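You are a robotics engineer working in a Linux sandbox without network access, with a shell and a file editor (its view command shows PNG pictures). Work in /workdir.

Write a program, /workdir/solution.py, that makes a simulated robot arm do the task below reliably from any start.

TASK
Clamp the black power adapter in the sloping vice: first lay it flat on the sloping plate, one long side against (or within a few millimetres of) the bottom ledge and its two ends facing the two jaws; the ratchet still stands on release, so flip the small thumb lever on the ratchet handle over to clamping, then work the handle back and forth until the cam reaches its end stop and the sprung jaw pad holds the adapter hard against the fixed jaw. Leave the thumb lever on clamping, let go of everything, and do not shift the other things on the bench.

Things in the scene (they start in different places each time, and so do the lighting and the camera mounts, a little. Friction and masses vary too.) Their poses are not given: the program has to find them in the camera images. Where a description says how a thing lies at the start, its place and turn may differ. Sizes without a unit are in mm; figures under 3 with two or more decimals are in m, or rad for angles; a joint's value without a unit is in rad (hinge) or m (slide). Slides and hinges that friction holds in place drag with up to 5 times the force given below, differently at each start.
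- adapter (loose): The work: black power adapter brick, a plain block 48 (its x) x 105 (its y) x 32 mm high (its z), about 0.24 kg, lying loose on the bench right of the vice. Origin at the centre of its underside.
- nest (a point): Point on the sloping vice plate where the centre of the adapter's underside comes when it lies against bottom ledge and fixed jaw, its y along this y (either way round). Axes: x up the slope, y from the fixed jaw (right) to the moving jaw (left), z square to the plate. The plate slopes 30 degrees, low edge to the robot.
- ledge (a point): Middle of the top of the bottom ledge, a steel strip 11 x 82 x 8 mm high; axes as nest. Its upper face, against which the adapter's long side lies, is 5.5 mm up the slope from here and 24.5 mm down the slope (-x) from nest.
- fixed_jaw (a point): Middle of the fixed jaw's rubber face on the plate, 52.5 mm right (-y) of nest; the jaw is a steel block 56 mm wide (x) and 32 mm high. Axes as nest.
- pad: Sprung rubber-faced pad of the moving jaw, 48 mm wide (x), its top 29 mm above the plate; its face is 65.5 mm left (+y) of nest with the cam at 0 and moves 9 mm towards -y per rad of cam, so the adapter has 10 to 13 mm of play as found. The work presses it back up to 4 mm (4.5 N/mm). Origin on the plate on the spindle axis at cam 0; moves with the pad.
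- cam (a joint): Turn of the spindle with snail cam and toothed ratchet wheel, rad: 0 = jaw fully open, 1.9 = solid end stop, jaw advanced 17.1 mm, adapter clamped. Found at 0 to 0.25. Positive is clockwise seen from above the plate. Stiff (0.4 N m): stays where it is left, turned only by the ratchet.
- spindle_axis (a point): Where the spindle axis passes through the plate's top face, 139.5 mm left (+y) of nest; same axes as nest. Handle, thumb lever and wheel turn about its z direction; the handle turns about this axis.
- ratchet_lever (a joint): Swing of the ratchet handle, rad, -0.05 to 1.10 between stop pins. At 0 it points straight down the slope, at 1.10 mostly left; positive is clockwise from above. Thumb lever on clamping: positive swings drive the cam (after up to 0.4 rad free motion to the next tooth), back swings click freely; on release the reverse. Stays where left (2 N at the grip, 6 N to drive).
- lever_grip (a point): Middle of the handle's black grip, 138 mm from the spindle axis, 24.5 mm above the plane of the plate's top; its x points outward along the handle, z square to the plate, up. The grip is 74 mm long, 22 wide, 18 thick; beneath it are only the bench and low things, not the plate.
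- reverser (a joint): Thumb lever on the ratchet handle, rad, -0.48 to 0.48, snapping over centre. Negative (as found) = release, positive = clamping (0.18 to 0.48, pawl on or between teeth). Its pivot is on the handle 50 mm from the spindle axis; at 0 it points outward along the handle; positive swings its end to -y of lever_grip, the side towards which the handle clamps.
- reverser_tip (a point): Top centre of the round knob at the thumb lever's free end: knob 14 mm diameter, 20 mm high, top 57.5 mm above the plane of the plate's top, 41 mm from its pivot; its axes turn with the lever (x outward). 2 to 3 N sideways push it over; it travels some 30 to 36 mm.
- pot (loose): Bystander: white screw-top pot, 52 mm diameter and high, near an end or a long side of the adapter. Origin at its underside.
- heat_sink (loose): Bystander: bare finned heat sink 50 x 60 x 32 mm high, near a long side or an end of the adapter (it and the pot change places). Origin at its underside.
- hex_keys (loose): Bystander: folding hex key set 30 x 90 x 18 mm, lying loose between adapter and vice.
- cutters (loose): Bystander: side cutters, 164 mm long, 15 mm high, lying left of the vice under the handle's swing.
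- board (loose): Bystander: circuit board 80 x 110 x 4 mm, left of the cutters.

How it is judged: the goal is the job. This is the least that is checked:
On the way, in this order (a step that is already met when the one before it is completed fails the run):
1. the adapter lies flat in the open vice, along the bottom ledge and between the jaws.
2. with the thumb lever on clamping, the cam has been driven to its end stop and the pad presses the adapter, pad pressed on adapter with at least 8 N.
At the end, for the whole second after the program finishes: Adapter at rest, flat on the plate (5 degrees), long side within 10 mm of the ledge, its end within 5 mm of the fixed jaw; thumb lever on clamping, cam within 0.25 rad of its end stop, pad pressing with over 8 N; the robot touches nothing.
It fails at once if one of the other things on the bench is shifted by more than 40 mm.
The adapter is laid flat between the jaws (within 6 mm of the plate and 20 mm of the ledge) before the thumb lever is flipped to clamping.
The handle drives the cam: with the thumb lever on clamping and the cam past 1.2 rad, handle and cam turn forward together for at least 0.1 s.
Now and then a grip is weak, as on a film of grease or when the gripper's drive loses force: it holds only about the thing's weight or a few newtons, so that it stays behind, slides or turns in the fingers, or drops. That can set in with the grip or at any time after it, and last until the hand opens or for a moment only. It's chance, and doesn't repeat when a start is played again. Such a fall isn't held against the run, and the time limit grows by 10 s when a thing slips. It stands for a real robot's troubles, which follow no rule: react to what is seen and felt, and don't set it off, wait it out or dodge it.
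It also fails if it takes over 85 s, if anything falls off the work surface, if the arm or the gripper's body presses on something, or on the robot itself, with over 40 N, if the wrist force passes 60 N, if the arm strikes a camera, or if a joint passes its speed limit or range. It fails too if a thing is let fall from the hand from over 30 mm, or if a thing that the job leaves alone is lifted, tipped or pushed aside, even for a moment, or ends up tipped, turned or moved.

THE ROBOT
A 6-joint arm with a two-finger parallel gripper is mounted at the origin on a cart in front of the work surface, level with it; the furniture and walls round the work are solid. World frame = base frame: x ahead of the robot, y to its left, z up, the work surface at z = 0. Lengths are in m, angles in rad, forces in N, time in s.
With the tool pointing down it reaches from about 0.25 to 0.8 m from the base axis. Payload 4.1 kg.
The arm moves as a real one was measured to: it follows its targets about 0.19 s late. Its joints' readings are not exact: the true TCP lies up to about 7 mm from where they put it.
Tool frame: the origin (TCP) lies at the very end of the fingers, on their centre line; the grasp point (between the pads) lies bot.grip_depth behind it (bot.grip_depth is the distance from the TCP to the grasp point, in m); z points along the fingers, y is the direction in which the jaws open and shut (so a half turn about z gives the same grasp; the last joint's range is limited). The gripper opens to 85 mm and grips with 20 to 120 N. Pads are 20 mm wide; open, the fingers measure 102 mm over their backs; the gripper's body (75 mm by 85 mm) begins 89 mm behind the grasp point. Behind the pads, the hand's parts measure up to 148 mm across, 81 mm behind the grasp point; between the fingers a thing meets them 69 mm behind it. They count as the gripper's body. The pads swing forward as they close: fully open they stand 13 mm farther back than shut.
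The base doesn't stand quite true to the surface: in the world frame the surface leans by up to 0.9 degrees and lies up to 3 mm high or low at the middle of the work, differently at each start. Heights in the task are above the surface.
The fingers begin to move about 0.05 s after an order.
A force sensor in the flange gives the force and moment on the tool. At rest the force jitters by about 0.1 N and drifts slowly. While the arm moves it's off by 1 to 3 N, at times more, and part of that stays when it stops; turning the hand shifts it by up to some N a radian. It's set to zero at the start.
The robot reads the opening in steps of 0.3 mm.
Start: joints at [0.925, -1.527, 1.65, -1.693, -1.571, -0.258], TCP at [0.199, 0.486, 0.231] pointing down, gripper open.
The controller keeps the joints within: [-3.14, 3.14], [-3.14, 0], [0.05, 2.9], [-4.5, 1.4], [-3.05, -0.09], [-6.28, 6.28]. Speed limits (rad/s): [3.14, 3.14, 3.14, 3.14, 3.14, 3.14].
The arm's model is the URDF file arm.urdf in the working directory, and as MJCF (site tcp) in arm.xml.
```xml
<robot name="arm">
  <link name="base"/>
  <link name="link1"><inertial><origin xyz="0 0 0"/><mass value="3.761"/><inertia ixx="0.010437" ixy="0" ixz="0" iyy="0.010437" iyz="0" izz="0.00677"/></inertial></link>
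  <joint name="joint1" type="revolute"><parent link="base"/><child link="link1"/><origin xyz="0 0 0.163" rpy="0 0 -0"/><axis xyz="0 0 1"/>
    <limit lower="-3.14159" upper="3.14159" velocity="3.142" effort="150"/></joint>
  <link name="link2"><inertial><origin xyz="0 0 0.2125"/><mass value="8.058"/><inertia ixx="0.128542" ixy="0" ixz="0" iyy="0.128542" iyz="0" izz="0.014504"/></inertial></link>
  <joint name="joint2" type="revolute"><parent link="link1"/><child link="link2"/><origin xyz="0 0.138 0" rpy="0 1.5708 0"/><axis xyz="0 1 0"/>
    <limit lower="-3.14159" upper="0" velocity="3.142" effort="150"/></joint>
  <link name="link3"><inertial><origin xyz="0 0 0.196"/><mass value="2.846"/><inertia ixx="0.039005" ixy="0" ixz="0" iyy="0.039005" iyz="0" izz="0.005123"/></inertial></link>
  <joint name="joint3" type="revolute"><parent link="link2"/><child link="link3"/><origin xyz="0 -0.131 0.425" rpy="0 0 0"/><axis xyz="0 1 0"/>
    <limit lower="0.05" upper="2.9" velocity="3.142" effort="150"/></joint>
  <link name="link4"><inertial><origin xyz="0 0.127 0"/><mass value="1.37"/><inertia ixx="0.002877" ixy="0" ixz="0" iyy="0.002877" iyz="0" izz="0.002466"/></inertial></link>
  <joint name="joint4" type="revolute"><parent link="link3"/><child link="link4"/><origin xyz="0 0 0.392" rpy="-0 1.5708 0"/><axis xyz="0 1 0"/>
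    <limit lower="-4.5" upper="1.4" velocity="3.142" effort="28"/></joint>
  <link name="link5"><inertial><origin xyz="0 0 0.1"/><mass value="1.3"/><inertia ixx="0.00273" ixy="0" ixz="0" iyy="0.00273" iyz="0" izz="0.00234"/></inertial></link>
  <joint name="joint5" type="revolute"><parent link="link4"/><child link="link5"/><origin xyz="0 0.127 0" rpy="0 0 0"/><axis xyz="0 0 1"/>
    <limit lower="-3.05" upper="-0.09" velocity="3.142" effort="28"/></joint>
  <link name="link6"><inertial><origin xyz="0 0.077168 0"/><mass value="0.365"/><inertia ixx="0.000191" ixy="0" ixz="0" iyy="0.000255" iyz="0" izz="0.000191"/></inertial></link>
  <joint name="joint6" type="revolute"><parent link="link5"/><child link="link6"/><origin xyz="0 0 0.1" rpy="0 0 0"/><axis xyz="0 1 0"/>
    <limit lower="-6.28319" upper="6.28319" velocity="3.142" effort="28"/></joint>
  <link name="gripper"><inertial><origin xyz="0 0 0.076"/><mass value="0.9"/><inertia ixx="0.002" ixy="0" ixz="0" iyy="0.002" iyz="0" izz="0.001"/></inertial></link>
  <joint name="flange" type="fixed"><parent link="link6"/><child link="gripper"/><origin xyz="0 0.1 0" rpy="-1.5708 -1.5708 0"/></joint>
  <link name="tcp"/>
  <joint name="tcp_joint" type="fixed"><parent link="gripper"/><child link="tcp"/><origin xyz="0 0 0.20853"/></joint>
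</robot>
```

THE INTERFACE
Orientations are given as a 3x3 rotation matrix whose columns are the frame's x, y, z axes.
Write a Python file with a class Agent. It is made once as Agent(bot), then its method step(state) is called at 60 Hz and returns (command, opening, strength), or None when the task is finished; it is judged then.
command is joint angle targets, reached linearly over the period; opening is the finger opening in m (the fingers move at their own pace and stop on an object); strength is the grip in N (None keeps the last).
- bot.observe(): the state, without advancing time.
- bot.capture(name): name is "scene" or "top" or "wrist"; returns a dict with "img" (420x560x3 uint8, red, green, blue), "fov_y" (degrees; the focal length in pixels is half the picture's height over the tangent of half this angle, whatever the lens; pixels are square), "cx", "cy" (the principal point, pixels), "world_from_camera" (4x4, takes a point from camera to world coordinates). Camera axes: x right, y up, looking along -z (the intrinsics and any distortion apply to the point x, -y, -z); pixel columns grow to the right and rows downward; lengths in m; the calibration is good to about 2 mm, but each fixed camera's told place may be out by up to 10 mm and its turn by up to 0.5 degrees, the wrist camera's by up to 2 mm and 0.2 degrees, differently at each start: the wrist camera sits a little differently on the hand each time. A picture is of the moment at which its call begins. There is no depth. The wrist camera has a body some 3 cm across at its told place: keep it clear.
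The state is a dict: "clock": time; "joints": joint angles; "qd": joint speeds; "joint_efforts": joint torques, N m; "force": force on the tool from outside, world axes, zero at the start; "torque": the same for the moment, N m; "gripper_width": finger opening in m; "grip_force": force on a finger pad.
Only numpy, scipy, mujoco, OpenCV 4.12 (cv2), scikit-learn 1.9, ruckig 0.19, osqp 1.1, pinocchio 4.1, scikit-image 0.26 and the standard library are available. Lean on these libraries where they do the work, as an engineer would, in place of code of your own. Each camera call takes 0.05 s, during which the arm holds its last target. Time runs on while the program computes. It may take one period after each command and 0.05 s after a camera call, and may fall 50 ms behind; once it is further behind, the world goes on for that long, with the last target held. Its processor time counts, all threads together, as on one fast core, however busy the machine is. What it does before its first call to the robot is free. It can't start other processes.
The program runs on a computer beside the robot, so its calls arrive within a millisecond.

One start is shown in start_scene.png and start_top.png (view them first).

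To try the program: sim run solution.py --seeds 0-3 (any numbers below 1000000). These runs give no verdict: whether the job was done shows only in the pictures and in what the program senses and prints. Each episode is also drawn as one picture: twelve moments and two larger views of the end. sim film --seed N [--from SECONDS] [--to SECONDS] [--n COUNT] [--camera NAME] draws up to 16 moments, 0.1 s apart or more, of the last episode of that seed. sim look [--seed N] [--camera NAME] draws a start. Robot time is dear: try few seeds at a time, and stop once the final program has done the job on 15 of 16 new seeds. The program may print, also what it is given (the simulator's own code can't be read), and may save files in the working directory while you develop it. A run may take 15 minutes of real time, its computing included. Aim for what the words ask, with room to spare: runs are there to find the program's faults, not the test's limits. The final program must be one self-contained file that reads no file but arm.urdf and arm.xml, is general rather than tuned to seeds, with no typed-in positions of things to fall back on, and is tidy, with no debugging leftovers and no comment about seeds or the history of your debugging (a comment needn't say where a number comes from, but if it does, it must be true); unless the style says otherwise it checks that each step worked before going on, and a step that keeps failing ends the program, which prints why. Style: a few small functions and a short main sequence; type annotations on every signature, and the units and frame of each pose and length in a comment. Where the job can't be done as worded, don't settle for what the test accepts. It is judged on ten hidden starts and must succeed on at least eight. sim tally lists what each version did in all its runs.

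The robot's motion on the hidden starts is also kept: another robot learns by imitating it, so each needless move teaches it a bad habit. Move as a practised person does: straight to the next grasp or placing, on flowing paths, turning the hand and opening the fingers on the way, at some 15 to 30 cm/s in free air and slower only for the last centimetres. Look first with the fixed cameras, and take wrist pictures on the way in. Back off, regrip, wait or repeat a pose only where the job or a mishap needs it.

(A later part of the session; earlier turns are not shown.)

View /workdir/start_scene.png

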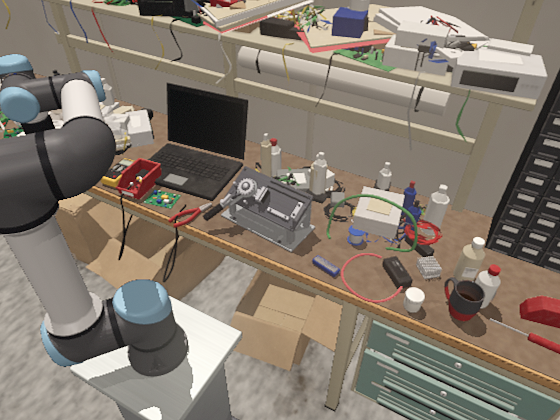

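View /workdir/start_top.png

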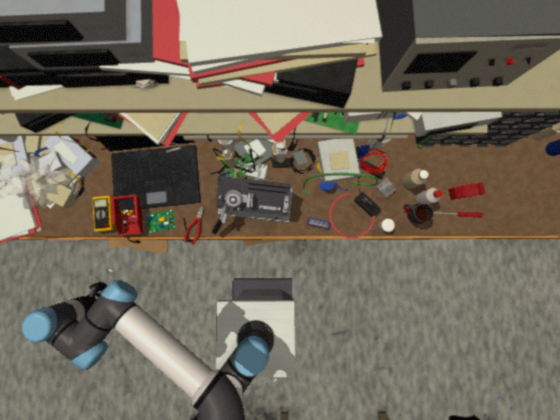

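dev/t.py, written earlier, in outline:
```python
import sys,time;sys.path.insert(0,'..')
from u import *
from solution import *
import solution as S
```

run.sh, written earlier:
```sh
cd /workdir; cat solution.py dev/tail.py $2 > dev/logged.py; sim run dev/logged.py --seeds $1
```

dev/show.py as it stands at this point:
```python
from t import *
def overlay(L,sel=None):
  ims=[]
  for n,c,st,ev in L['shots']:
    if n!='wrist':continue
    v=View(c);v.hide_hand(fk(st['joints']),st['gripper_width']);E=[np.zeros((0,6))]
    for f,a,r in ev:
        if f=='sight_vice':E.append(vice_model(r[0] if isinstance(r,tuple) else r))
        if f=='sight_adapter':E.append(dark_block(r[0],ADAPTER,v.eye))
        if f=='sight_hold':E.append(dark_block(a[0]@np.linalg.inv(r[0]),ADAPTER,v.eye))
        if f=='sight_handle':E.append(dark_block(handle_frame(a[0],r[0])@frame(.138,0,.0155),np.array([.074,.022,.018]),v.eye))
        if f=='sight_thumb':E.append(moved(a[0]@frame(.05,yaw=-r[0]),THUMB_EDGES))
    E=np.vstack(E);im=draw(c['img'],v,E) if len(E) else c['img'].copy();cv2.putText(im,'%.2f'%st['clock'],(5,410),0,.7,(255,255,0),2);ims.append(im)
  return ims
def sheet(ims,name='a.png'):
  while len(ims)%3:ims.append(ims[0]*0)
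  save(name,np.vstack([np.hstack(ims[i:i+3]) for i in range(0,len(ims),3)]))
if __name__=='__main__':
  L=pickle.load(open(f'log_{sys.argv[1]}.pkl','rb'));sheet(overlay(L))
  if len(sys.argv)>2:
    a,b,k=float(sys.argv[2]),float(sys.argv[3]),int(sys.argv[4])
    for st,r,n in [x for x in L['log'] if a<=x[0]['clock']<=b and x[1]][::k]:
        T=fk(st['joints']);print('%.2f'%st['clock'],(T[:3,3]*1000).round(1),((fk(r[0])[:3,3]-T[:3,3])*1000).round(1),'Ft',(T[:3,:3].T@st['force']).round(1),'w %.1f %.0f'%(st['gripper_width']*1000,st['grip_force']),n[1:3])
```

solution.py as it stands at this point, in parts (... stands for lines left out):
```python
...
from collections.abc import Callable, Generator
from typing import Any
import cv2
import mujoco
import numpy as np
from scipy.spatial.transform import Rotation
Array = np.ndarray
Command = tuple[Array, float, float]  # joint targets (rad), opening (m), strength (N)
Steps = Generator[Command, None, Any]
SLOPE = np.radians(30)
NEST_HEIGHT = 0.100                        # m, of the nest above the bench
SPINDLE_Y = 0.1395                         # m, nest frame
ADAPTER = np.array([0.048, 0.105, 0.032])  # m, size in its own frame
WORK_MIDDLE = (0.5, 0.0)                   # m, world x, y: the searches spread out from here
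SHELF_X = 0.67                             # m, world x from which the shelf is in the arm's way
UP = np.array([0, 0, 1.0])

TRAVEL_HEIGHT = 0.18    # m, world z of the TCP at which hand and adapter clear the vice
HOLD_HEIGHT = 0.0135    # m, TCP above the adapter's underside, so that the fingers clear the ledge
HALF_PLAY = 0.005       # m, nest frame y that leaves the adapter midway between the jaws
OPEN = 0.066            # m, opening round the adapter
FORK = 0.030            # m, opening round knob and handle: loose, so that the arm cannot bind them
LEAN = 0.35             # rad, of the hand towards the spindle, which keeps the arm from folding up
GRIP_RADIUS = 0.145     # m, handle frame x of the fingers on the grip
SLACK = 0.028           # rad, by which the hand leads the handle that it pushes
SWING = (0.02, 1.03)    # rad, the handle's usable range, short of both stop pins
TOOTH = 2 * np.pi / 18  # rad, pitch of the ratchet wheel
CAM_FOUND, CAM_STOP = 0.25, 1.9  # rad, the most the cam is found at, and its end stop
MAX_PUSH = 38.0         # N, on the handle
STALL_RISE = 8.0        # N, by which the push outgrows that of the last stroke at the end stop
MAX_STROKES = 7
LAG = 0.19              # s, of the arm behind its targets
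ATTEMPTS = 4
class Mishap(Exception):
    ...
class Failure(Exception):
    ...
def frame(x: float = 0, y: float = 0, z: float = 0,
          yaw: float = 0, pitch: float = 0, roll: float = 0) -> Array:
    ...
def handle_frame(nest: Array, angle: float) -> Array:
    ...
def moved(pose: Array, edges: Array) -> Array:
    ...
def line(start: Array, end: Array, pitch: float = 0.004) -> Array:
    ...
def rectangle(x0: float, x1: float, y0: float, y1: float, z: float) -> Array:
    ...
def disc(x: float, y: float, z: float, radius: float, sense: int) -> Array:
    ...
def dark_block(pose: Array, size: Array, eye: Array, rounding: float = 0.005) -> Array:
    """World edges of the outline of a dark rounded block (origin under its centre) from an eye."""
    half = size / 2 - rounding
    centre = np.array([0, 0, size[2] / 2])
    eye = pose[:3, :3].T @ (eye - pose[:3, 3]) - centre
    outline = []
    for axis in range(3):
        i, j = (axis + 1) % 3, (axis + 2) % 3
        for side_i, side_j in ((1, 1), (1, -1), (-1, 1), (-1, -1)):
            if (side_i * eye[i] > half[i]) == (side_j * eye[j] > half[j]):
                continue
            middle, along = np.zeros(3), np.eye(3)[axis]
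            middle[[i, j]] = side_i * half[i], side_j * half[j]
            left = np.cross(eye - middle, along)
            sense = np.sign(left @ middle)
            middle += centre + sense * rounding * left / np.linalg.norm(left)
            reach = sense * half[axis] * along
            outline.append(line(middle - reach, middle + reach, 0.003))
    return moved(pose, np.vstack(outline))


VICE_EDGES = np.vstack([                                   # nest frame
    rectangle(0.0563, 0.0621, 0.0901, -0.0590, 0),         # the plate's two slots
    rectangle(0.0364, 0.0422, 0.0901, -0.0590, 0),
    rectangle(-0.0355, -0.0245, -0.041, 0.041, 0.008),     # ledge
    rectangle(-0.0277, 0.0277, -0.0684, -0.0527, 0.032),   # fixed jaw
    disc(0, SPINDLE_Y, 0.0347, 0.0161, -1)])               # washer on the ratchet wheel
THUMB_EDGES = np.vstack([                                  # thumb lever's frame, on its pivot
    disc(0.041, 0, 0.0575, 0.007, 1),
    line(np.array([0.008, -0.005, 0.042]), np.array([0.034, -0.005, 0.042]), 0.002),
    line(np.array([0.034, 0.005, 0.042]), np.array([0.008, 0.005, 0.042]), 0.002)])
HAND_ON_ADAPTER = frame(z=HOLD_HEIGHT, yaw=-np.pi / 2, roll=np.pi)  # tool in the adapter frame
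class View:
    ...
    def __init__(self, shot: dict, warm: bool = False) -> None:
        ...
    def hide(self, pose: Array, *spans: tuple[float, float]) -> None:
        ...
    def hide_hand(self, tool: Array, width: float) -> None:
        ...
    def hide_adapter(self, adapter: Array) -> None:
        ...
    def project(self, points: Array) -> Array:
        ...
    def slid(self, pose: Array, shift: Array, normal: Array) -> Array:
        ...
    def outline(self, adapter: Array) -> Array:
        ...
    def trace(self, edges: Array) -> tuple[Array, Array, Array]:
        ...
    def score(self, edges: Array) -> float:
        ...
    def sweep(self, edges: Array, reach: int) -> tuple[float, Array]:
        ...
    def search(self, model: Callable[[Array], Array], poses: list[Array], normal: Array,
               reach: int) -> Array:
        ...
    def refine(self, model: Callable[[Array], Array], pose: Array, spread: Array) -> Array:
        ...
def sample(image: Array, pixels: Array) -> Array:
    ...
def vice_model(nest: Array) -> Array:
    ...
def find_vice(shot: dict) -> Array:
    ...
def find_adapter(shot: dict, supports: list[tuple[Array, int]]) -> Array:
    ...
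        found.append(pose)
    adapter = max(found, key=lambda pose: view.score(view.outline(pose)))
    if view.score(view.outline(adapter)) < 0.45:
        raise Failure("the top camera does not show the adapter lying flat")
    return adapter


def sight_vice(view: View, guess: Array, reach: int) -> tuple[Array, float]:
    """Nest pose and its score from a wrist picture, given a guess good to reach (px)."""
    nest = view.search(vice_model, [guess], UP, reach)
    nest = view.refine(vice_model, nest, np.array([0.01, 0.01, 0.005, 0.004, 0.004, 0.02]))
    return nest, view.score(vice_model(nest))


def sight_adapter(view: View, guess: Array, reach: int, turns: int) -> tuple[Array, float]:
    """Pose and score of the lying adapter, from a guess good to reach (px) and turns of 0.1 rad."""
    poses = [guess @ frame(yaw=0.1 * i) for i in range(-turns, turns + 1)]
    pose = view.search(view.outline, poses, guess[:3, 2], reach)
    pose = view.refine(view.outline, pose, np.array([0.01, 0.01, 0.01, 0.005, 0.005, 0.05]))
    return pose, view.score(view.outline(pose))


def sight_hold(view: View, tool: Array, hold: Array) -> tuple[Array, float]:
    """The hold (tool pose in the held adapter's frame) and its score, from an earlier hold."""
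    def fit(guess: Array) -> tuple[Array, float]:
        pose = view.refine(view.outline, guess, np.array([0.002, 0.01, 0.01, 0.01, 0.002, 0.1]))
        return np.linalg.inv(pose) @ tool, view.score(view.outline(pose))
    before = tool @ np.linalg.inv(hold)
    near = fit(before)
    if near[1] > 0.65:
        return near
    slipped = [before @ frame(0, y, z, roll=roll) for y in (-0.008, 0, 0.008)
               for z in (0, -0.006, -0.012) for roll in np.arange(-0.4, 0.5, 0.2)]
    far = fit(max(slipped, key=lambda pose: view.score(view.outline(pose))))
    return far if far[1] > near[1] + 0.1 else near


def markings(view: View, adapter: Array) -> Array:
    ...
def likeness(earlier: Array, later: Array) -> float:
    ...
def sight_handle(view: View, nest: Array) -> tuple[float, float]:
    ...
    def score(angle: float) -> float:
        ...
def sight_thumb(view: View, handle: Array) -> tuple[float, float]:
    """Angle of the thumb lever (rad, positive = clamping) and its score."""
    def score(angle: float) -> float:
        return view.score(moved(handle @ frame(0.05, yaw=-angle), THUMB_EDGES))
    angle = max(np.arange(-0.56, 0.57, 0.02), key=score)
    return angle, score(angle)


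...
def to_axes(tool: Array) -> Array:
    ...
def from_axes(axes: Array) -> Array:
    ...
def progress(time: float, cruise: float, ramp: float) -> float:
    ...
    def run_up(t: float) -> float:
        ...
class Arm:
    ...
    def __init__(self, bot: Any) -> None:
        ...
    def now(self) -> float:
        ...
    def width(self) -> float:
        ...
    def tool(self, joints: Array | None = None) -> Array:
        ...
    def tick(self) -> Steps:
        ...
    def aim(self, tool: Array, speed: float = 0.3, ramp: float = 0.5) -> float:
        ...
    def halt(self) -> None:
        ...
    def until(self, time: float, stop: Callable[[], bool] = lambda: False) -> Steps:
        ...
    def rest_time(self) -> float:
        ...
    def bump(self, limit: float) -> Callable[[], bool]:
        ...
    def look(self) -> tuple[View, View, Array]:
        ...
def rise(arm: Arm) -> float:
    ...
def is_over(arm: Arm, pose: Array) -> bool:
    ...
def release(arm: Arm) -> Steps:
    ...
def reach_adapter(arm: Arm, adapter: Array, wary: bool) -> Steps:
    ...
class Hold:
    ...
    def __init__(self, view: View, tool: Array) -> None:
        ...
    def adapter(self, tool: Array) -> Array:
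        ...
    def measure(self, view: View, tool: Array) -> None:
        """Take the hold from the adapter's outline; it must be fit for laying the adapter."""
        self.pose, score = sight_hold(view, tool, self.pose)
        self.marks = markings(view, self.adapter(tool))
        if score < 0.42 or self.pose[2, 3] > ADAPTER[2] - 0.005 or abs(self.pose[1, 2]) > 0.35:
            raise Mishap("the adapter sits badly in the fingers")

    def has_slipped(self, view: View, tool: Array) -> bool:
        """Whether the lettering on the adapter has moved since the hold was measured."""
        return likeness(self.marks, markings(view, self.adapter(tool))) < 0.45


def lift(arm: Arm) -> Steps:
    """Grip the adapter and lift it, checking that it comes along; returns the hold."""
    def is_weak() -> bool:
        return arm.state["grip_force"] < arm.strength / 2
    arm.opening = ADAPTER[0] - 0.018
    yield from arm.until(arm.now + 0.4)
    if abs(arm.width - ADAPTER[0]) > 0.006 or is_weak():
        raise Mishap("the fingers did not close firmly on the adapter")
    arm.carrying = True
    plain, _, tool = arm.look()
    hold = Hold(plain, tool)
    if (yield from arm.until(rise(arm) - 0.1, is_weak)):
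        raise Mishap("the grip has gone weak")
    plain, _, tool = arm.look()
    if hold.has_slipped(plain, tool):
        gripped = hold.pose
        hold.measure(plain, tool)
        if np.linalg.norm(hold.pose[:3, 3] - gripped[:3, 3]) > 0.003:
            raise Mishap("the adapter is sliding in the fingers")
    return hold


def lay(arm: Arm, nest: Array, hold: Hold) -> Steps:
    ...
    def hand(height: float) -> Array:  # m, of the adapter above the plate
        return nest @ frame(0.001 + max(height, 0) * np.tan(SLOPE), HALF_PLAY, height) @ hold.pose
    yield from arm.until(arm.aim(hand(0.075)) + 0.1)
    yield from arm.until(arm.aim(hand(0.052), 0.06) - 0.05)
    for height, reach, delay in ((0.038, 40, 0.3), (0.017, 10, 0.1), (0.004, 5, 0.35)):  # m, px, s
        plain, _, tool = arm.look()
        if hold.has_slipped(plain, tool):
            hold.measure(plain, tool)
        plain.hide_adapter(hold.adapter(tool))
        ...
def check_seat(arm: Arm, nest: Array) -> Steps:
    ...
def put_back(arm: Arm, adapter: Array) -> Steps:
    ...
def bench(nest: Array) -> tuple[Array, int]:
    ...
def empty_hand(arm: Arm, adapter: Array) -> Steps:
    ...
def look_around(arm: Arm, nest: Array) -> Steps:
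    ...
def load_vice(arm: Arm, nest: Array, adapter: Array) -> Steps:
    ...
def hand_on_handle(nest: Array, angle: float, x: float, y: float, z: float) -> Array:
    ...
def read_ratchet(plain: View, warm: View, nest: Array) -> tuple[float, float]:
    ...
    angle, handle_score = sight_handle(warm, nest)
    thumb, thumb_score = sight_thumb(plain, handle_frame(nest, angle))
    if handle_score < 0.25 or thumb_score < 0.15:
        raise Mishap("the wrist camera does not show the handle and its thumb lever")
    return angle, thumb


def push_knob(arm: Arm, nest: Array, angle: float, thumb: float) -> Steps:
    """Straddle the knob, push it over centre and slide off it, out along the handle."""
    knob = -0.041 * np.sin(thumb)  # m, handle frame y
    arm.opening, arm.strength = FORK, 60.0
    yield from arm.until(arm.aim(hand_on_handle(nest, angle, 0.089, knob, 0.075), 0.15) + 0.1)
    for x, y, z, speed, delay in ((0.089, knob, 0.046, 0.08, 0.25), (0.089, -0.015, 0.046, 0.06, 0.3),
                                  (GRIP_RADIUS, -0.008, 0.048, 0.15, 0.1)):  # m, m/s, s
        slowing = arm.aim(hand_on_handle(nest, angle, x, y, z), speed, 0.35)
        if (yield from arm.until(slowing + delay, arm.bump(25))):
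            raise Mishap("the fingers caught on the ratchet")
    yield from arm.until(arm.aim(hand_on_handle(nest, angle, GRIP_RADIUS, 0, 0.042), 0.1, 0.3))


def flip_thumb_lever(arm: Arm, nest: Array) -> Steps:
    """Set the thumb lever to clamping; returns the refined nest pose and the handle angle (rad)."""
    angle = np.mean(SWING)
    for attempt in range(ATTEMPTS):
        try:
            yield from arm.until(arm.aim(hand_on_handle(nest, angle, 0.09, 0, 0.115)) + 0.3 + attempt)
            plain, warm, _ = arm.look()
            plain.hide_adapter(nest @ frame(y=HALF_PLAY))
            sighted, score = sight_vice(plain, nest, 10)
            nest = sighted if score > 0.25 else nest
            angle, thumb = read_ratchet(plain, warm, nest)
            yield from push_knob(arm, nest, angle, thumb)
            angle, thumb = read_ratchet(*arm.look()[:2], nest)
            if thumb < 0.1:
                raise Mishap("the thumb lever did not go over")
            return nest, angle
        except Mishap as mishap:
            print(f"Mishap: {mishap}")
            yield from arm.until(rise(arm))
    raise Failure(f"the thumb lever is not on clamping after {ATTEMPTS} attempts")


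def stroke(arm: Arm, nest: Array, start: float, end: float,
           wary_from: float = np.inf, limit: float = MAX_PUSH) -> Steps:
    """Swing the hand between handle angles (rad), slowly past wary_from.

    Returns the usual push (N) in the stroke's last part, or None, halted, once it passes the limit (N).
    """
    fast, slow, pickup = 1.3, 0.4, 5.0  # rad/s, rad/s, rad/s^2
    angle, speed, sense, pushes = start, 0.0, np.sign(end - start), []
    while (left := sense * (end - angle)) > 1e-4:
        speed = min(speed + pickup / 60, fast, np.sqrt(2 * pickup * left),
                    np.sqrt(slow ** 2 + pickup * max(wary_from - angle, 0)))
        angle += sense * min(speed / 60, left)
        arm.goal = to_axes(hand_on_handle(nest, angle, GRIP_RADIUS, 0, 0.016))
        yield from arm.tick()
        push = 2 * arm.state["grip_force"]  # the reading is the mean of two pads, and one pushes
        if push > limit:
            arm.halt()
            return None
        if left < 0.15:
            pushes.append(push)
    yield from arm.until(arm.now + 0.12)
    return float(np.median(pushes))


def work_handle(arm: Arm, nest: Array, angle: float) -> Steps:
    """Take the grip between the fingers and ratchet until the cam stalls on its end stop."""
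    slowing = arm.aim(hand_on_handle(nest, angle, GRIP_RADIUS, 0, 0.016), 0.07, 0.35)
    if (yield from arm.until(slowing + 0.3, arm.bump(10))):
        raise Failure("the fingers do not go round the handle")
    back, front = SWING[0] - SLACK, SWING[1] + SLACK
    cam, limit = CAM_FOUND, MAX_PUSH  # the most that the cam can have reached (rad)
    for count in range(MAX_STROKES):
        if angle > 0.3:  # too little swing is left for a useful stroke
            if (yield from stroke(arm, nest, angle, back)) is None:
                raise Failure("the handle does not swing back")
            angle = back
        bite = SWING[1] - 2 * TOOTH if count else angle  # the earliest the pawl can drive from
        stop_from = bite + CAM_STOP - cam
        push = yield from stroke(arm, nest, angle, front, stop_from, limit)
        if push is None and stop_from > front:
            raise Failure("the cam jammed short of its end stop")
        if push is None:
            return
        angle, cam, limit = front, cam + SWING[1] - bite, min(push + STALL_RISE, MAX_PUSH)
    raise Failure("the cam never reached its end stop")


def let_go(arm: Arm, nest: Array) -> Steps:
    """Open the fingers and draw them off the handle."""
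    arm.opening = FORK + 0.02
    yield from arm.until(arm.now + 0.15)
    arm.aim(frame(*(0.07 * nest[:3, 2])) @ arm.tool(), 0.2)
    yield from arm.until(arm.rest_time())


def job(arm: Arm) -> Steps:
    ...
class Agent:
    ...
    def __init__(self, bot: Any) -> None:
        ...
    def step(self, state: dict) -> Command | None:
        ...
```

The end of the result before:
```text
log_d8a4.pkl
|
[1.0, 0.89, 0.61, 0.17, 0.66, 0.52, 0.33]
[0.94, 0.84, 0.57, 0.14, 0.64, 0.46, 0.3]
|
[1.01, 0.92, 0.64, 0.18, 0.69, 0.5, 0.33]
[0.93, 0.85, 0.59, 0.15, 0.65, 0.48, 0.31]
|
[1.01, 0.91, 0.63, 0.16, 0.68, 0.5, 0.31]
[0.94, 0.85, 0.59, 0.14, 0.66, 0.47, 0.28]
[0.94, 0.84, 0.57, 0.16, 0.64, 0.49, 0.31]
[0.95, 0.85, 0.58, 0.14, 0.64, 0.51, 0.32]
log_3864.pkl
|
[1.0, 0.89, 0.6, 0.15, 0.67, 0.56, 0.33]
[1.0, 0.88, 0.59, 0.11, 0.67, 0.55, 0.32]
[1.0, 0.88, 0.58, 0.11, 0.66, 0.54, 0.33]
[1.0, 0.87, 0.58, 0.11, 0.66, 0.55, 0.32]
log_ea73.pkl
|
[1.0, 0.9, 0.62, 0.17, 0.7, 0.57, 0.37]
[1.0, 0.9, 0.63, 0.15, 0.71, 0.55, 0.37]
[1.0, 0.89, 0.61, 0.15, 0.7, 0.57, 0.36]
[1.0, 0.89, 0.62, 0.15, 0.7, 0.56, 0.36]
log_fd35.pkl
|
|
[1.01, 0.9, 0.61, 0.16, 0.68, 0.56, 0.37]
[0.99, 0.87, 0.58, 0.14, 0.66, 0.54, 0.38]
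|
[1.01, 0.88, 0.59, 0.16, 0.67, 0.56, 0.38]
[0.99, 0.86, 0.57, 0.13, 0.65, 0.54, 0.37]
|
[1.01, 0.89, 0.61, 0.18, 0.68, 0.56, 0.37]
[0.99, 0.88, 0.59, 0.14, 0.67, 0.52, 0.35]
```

```bash
cd /workdir; sed -i 's/self.adapter(tool))) < 0.45/self.adapter(tool))) < 0.7/; s/        if push > limit:/        if push > (limit if angle > wary_from else MAX_PUSH):/' solution.py
cat > dev/fin.py <<'E'
from show import *
ims=[]
for i in sys.argv[1:]:
    L=pickle.load(open(f'log_{i}.pkl','rb'));c=L['shots'][-1][1];v=View(c);v.hide_hand(fk(L['shots'][-1][2]['joints']),.05)
    nest=[r for s in L['shots'] for f,a,r in s[3] if f=='sight_vice'][-1][0]
    v.hide_adapter(nest);nest,sc=sight_vice(v,nest,10)
    x,y=np.mgrid[.08:-.09:-.0005,.2:-.08:-.0005];P=np.stack([x,y,x*0+.029],-1).reshape(-1,3)@nest[:3,:3].T+nest[:3,3]
    im=sample(c['img'],v.project(P).reshape(*x.shape,2))
    for yy in (.0525,-.0525):cv2.line(im,(int((.2-yy)*2000),85),(int((.2-yy)*2000),105),(255,0,0))
    cv2.putText(im,i,(5,20),0,.7,(255,255,0),2);ims.append(im)
sheet(ims,'c.png')
E
bash dev/run.sh 3-6 dev/inspect_tail.py | tee dev/out.txt; cd dev; python fin.py $(awk '/LOG/{print $2}' out.txt)
```

View /workdir/dev/c.png

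```text
seed 3: ran (30.82 s, 0.15 s of it while the program computed)
  peaks (forces smoothed over 0.04 s; joint_speed as a share of its limit): {'wrist_N': 27.41, 'joint_speed': 0.55}
  printed:
    3.73 adapter [ 501.1 -410.   -12.1    0. ] 0.81
    5.68 hold [-0.6  1.  10.5 -0. ] 0.71
    Mishap: the grip has gone weak
    7.35 adapter [ 500.1 -411.2   -9.5    0. ] 0.81
    9.20 hold [-0.7  0.4 13.  -0.1] 0.71
    11.55 vice [549.7 -72.4 101.7   0. ] 0.65
    12.17 vice [549.8 -72.3 101.2   0. ] 0.66
    12.68 vice [551.1 -72.   98.1   0. ] 0.65
    14.80 adapter [550.5 -69.4  97.2   0. ] 0.61
    15.92 vice [549.9 -70.3  99.3   0. ] 0.46
    15.92 handle 0.78 0.73
    15.92 thumb -0.18 0.44
    18.35 handle 0.775 0.66
    18.35 thumb 0.2 0.58
    20.07 stroke [ 0.78 -0.01] 4.561915919766761 at 0.03
    21.25 stroke [-0.01  1.06  1.64 38.  ] 8.146070474540466 at 1.02
    22.43 stroke [ 1.06 -0.01] 4.460576366982423 at 0.03
    23.85 stroke [-0.01  1.06  0.94 16.15] 7.7848648811050225 at 1.03
    25.03 stroke [ 1.06 -0.01] 4.586204774386715 at 0.03
    26.90 stroke [-0.01  1.06  0.25 15.78] None at 0.75
    Done: the adapter is seated and the cam has stalled on its end stop
    LOG d8a4
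seed 4: ran (27.72 s, 0.11 s of it while the program computed)
  peaks (forces smoothed over 0.04 s; joint_speed as a share of its limit): {'wrist_N': 20.06, 'joint_speed': 0.51}
  printed:
    3.91 adapter [ 506.1 -485.7   -5.5    0. ] 0.81
    5.81 hold [-0.6  0.6 11.3 -0.2] 0.72
    8.53 vice [569.9 -48.4 101.2   0. ] 0.67
    9.12 vice [569.9 -48.5 101.3   0. ] 0.68
    9.62 vice [570.2 -48.4 100.6   0. ] 0.69
    11.78 adapter [570.4 -45.9 100.1   0. ] 0.59
    12.89 vice [571.  -46.3  98.5   0. ] 0.44
    12.89 handle 0.715 0.70
    12.89 thumb -0.18 0.29
    15.31 handle 0.71 0.66
    15.31 thumb 0.26 0.52
    16.98 stroke [ 0.71 -0.01] 4.433956259745173 at 0.03
    18.16 stroke [-0.01  1.06  1.64 38.  ] 7.911442356999032 at 1.01
    19.34 stroke [ 1.06 -0.01] 4.474046010291204 at 0.03
    20.76 stroke [-0.01  1.06  0.94 15.91] 7.575156956445426 at 1.03
    21.94 stroke [ 1.06 -0.01] 4.445624990039505 at 0.03
    23.81 stroke [-0.01  1.06  0.25 15.58] None at 0.74
    Done: the adapter is seated and the cam has stalled on its end stop
    LOG 5f30
seed 5: ran (27.5 s, 0.15 s of it while the program computed)
  peaks (forces smoothed over 0.04 s; joint_speed as a share of its limit): {'wrist_N': 28.27, 'joint_speed': 0.56}
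  printed:
    3.70 adapter [ 558.1 -403.   -14.1    0. ] 0.81
    5.67 hold [-0.1  0.5 11.   0. ] 0.55
    8.15 vice [496.  -42.2 101.2   0. ] 0.71
    8.75 vice [496.  -42.  100.3   0. ] 0.71
    9.27 vice [496.3 -42.   99.7   0. ] 0.70
    11.60 adapter [496.7 -39.4  97.9   0. ] 0.58
    12.72 vice [496.5 -41.1 100.8   0. ] 0.47
    12.72 handle 0.4 0.68
    12.72 thumb -0.36 0.34
    15.27 handle 0.395 0.75
    15.27 thumb 0.36 0.57
    16.68 stroke [ 0.4  -0.01] 4.81459379196167 at 0.03
    17.87 stroke [-0.01  1.06  1.64 38.  ] 8.319279559655115 at 1.02
    19.05 stroke [ 1.06 -0.01] 4.6227335929870605 at 0.03
    20.47 stroke [-0.01  1.06  0.94 16.32] 7.890744052128866 at 1.03
    21.65 stroke [ 1.06 -0.01] 4.609619826078415 at 0.03
    23.53 stroke [-0.01  1.06  0.25 15.89] None at 0.75
    Done: the adapter is seated and the cam has stalled on its end stop
    LOG 180f
seed 6: stopped at 14.25 s: the force at the wrist passed 60 N (14.25 s, 0.1 s of it while the program computed)
  peaks (forces smoothed over 0.04 s; joint_speed as a share of its limit): {'wrist_N': 62.03, 'joint_speed': 0.43}
  printed:
    3.95 adapter [ 498.8 -488.7   -6.3    0. ] 0.84
    5.87 hold [-0.1  1.   9.9 -0.2] 0.77
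    8.58 vice [561.8 -44.6 105.1   0. ] 0.72
    9.18 vice [562.  -44.3 104.1   0. ] 0.73
    9.70 vice [561.9 -44.3 104.1   0. ] 0.72
    12.02 adapter [562.  -41.9 102.3   0. ] 0.62
    13.13 vice [562.7 -42.  100.3   0. ] 0.47
    13.13 handle 0.39 0.68
    13.13 thumb 0.02 0.21
    Mishap: the fingers caught on the ratchet
    LOG 4135
seed 3 drawn, picture: /workdir/pics/film_19_3.png
seed 4 drawn, picture: /workdir/pics/film_19_4.png
seed 5 drawn, picture: /workdir/pics/film_19_5.png
seed 6 drawn, picture: /workdir/pics/film_19_6.png
4 run
```

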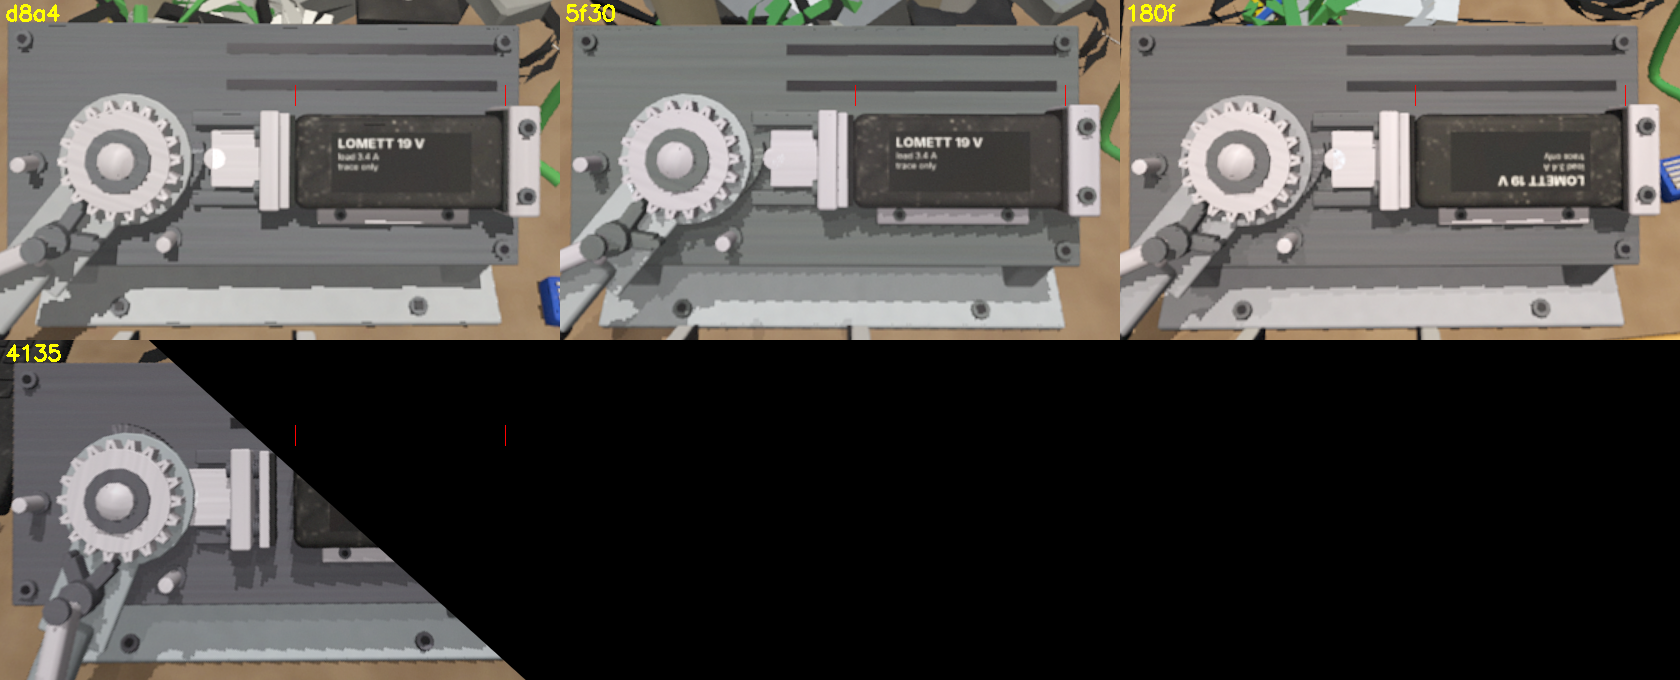

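```bash
cd /workdir/dev; python show.py d8a4 5.6 6.6 3; cat > th.py <<'E'
from show import *
import glob
ims=[]
for fn in sorted(glob.glob('log_*.pkl')):
  L=pickle.load(open(fn,'rb'))
  for n,c,st,ev in L['shots']:
    for f,a,r in ev:
      if f=='sight_thumb':
        v=View(c);v.hide_hand(fk(st['joints']),st['gripper_width']);r=sight_thumb(v,a[0]);E=moved(a[0]@frame(.05,yaw=-r[0]),THUMB_EDGES);u=v.project((a[0]@[.075,0,.05,1])[None,:3])[0].astype(int)
        im=draw(c['img'],v,E,3)[max(0,u[1]*3-210):][:420,u[0]*3-160:u[0]*3+160].copy();cv2.putText(im,'%s %.2f %.2f'%(fn[4:8],*r),(5,20),0,.6,(255,255,0),2);ims.append(im)
while len(ims)%6:ims.append(ims[0]*0)
save('a.png',np.vstack([np.hstack(ims[i:i+6]) for i in range(0,len(ims),6)]))
E
python th.py
```

View /workdir/dev/a.png

```text
5.60 [ 501.3 -410.2    2. ] [-0.2  0.2 -0.6] Ft [ 1.3  2.7 -5.5] w 46.4 29 ['job:750', 'load_vice:626']
5.65 [ 501.3 -410.2    2. ] [-0.2  0.2 -0.6] Ft [ 1.1  2.4 -5.7] w 46.4 29 ['job:750', 'load_vice:626']
5.70 [ 501.4 -410.2    1.9] [-0.2  0.2 -0.5] Ft [ 2.4  2.1 -2.3] w 46.4 29 ['job:750', 'load_vice:626']
5.80 [ 501.3 -410.1    1.8] [-0.2  0.2 -0.3] Ft [ 2.7  1.8 -2.6] w 46.4 29 ['job:750', 'load_vice:626']
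5.85 [ 501.3 -410.1    1.8] [-0.2  0.2  0.5] Ft [ 2.5  1.7 -2.5] w 46.4 29 ['job:750', 'load_vice:626']
5.90 [ 501.3 -410.1    1.7] [-0.2  0.1  2.6] Ft [ 3.   1.8 -0.4] w 46.8 21 ['job:750', 'load_vice:626']
5.95 [ 501.2 -410.     1.8] [-0.1  0.   6. ] Ft [2.9 1.6 1.3] w 46.8 21 ['job:750', 'load_vice:626']
6.00 [ 501.1 -409.8    2.4] [ 0.  -0.1 10.7] Ft [2.3 2.3 2.5] w 46.8 21 ['job:750', 'load_vice:626']
6.05 [ 501.  -409.8    3.9] [ 0.1 -0.2 16.4] Ft [2.3 2.1 2.2] w 46.8 20 ['job:750', 'load_vice:626']
6.10 [ 501.  -409.7    6.6] [ 0.1 -0.2 22.6] Ft [2.6 2.  2.7] w 46.8 19 ['job:750', 'load_vice:626']
6.15 [ 500.9 -409.7   10.8] [ 0.2 -0.2 29. ] Ft [2.5 2.9 2.7] w 46.8 17 ['job:750', 'load_vice:626']
6.20 [ 500.9 -409.8   16.5] [ 0.2 -0.2 35. ] Ft [3.  3.4 2.4] w 46.8 14 ['job:750', 'load_vice:626']
6.25 [ 501.1 -409.8   23.8] [-0.1 -0.  -2.6] Ft [1.6 1.8 1.3] w 43.2 0 ['job:750', 'load_vice:632']
6.30 [ 501.4 -410.3   31.3] [-0.3  0.4 -4.7] Ft [ 2.5  2.4 -5.6] w 31.7 0 ['job:750', 'load_vice:632']
6.35 [ 501.8 -410.7   32.5] [-0.7  0.8 -5.9] Ft [ 1.8  2.1 -0. ] w 34.0 0 ['job:750', 'load_vice:632']
6.40 [ 501.4 -410.3   30.9] [-0.3  0.4 -4.2] Ft [2.  2.  0.8] w 41.5 0 ['job:750', 'load_vice:632']
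6.45 [ 501.2 -410.    29.3] [-0.1  0.1 -2.7] Ft [2.4 2.6 0.2] w 49.0 0 ['job:750', 'load_vice:632']
6.50 [ 501.1 -409.9   28.3] [-0.   0.1 -1.6] Ft [2.1 2.4 0.2] w 56.6 0 ['job:750', 'load_vice:624']
6.55 [ 501.1 -409.9   27.6] [-0.   0.  -0.7] Ft [2.2 2.5 0.2] w 64.1 0 ['job:750', 'load_vice:624']
6.60 [ 501.1 -409.9   27.3] [ 0.  -0.   0.6] Ft [ 2.1  2.3 -0.3] w 66.1 0 ['job:750', 'load_vice:624']
```

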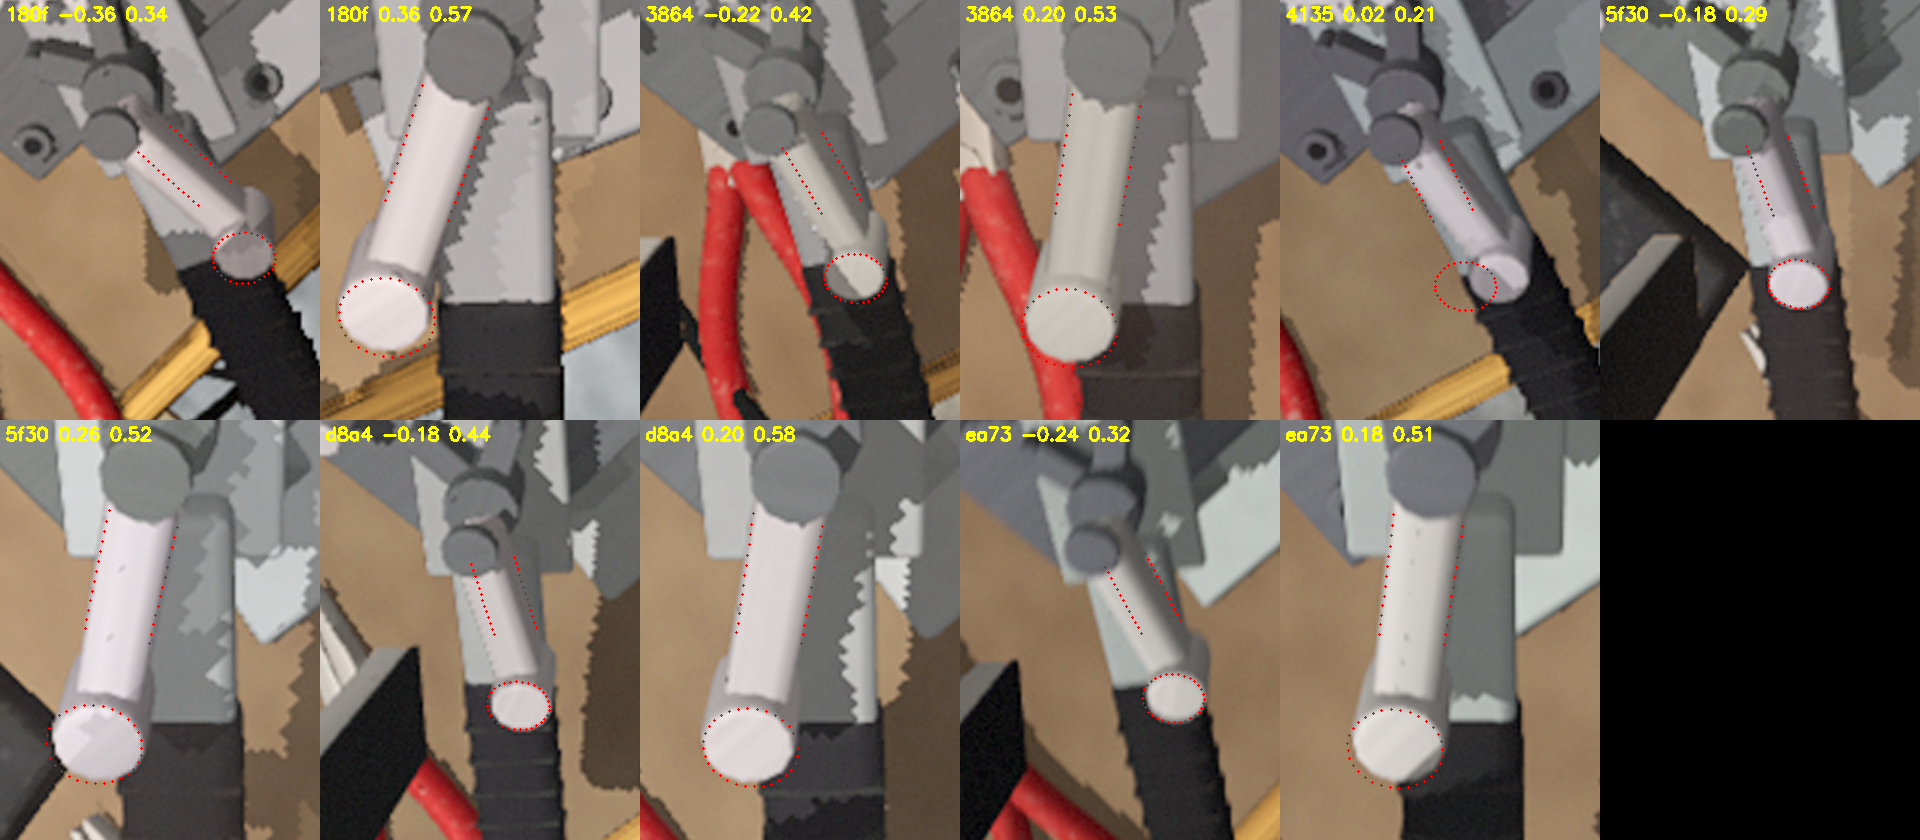

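```bash
cd /workdir; python - <<'E'
s=open('solution.py').read()
def rep(a,b):
    global s
    assert a in s,a
    s=s.replace(a,b)
def between(a,b,new):
    global s
    i=s.index(a);j=s.index(b,i);s=s[:i]+new+s[j:]
s=s.replace("0.005, 0.042]","0.005, 0.052]").replace("np.array([0.008, ","np.array([0.011, ")
rep("max(np.arange(-0.56, 0.57, 0.02), key=score)","max((side * size for side in (-1, 1) for size in np.arange(0.12, 0.55, 0.02)), key=score)")
rep("FORK = 0.030            # m, opening round knob and handle: loose, so that the arm cannot bind them","WIDE_FORK = 0.040       # m, opening that straddles the knob wherever it stands on release\nFORK = 0.030            # m, opening round the handle: loose, so that arm and handle cannot bind")
between("def push_knob","def flip_thumb",'''def push_knob(arm: Arm, nest: Array, angle: float) -> Steps:
    """Straddle the knob, push it over centre with one pad and slide off it along the handle."""
    over = -WIDE_FORK / 2
    for x, y, z, speed, delay, limit in (  # handle frame (m), m/s, s, N
            (0.089, 0.013, 0.075, 0.15, 0.1, 10), (0.089, 0.013, 0.045, 0.08, 0.25, 8),
            (0.089, over, 0.045, 0.07, 0.3, 25), (GRIP_RADIUS, over / 2, 0.048, 0.15, 0, 25)):
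        slowing = arm.aim(hand_on_handle(nest, angle, x, y, z), speed, 0.35)
        if (yield from arm.until(slowing + delay, arm.bump(limit))):
            raise Mishap("the fingers caught on the ratchet")


''')
rep('''    angle = np.mean(SWING)
''','''    angle = np.mean(SWING)
    arm.opening, arm.strength = WIDE_FORK, 60.0
''')
rep('''            yield from push_knob(arm, nest, angle, thumb)
''','''            if attempt == 0 or thumb < 0:
                yield from push_knob(arm, nest, angle)
            slowing = arm.aim(hand_on_handle(nest, angle, GRIP_RADIUS, 0, 0.044), 0.1, 0.35)
            yield from arm.until(slowing + 0.15)
''')
rep("if thumb < 0.1:","if thumb < 0:")
rep('''    if (yield from arm.until(slowing + 0.3, arm.bump(10))):
        raise Failure("the fingers do not go round the handle")
''','''    if (yield from arm.until(slowing + 0.25, arm.bump(8))):
        raise Failure("the fingers do not go round the handle")
    arm.opening = FORK
''')
rep("arm.opening = FORK + 0.02","arm.opening = WIDE_FORK")
rep('''    def is_weak() -> bool:
        return arm.state["grip_force"] < arm.strength / 2
''','''    def is_weak() -> bool:
        return arm.state["grip_force"] < 0.85 * arm.strength
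''')
open('solution.py','w').write(s)
E
cd dev; python th.py; cat > td.py <<'E'
from t import *
import glob
for fn in sys.argv[1:]:
  L=pickle.load(open(f'log_{fn}.pkl','rb'))
  ev=[(st['clock'],f,r) for n,c,st,e in L['shots'] for f,a,r in e if st]
  i=max(k for k,(st,r,n) in enumerate(L['log']) if any(x.startswith('lay') for x in n) and not any(x.startswith('release') for x in n))
  st=L['log'][i+1][0];t=st['clock'];hold=[r[0] for c,f,r in ev if f=='sight_hold' and c<t][-1]
  A=fk(st['joints'])@np.linalg.inv(hold);pk=max(np.linalg.norm(s['force']-L['log'][i-15][0]['force']) for s,_,_ in L['log'][i-5:i+15])
  gf=[s['grip_force'] for s,_,n in L['log'] if any(x.startswith(('lay')) for x in n) and s['clock']<t]
  print(fn,'%.2f'%t,[((np.linalg.inv(r[0])@A)[:3,3]*1000).round(1) for c,f,r in ev if f=='sight_vice' and c<t][-3:],'peak %.0f'%pk,'grip %.1f %.1f'%(min(gf),max(gf)), 'v %.0f'%(np.linalg.norm(fk(L['log'][i][0]['joints'])[:3,3]-fk(L['log'][i-3][0]['joints'])[:3,3])*20000))
E
python td.py d8a4 5f30 180f 4135
```

View /workdir/dev/a.png

```text
d8a4 14.10 [array([ 1.8,  5.4, -3.3]), array([ 1.9,  5.3, -2.8]), array([2.3, 5. , 0.4])] peak 17 grip 28.0 28.3 v 7
5f30 11.07 [array([ 2.2,  5.2, -0.5]), array([ 2.1,  5.2, -0.6]), array([2.2, 5. , 0.1])] peak 8 grip 28.6 28.9 v 7
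180f 10.88 [array([ 1.4,  5.3, -2.7]), array([ 1.8,  5.1, -1.9]), array([ 1.9,  5. , -1.2])] peak 26 grip 27.6 27.7 v 8
4135 11.30 [array([ 1.5,  5.3, -2. ]), array([ 1.8,  5. , -1. ]), array([ 1.9,  5.1, -1.2])] peak 12 grip 28.6 28.8 v 7
```

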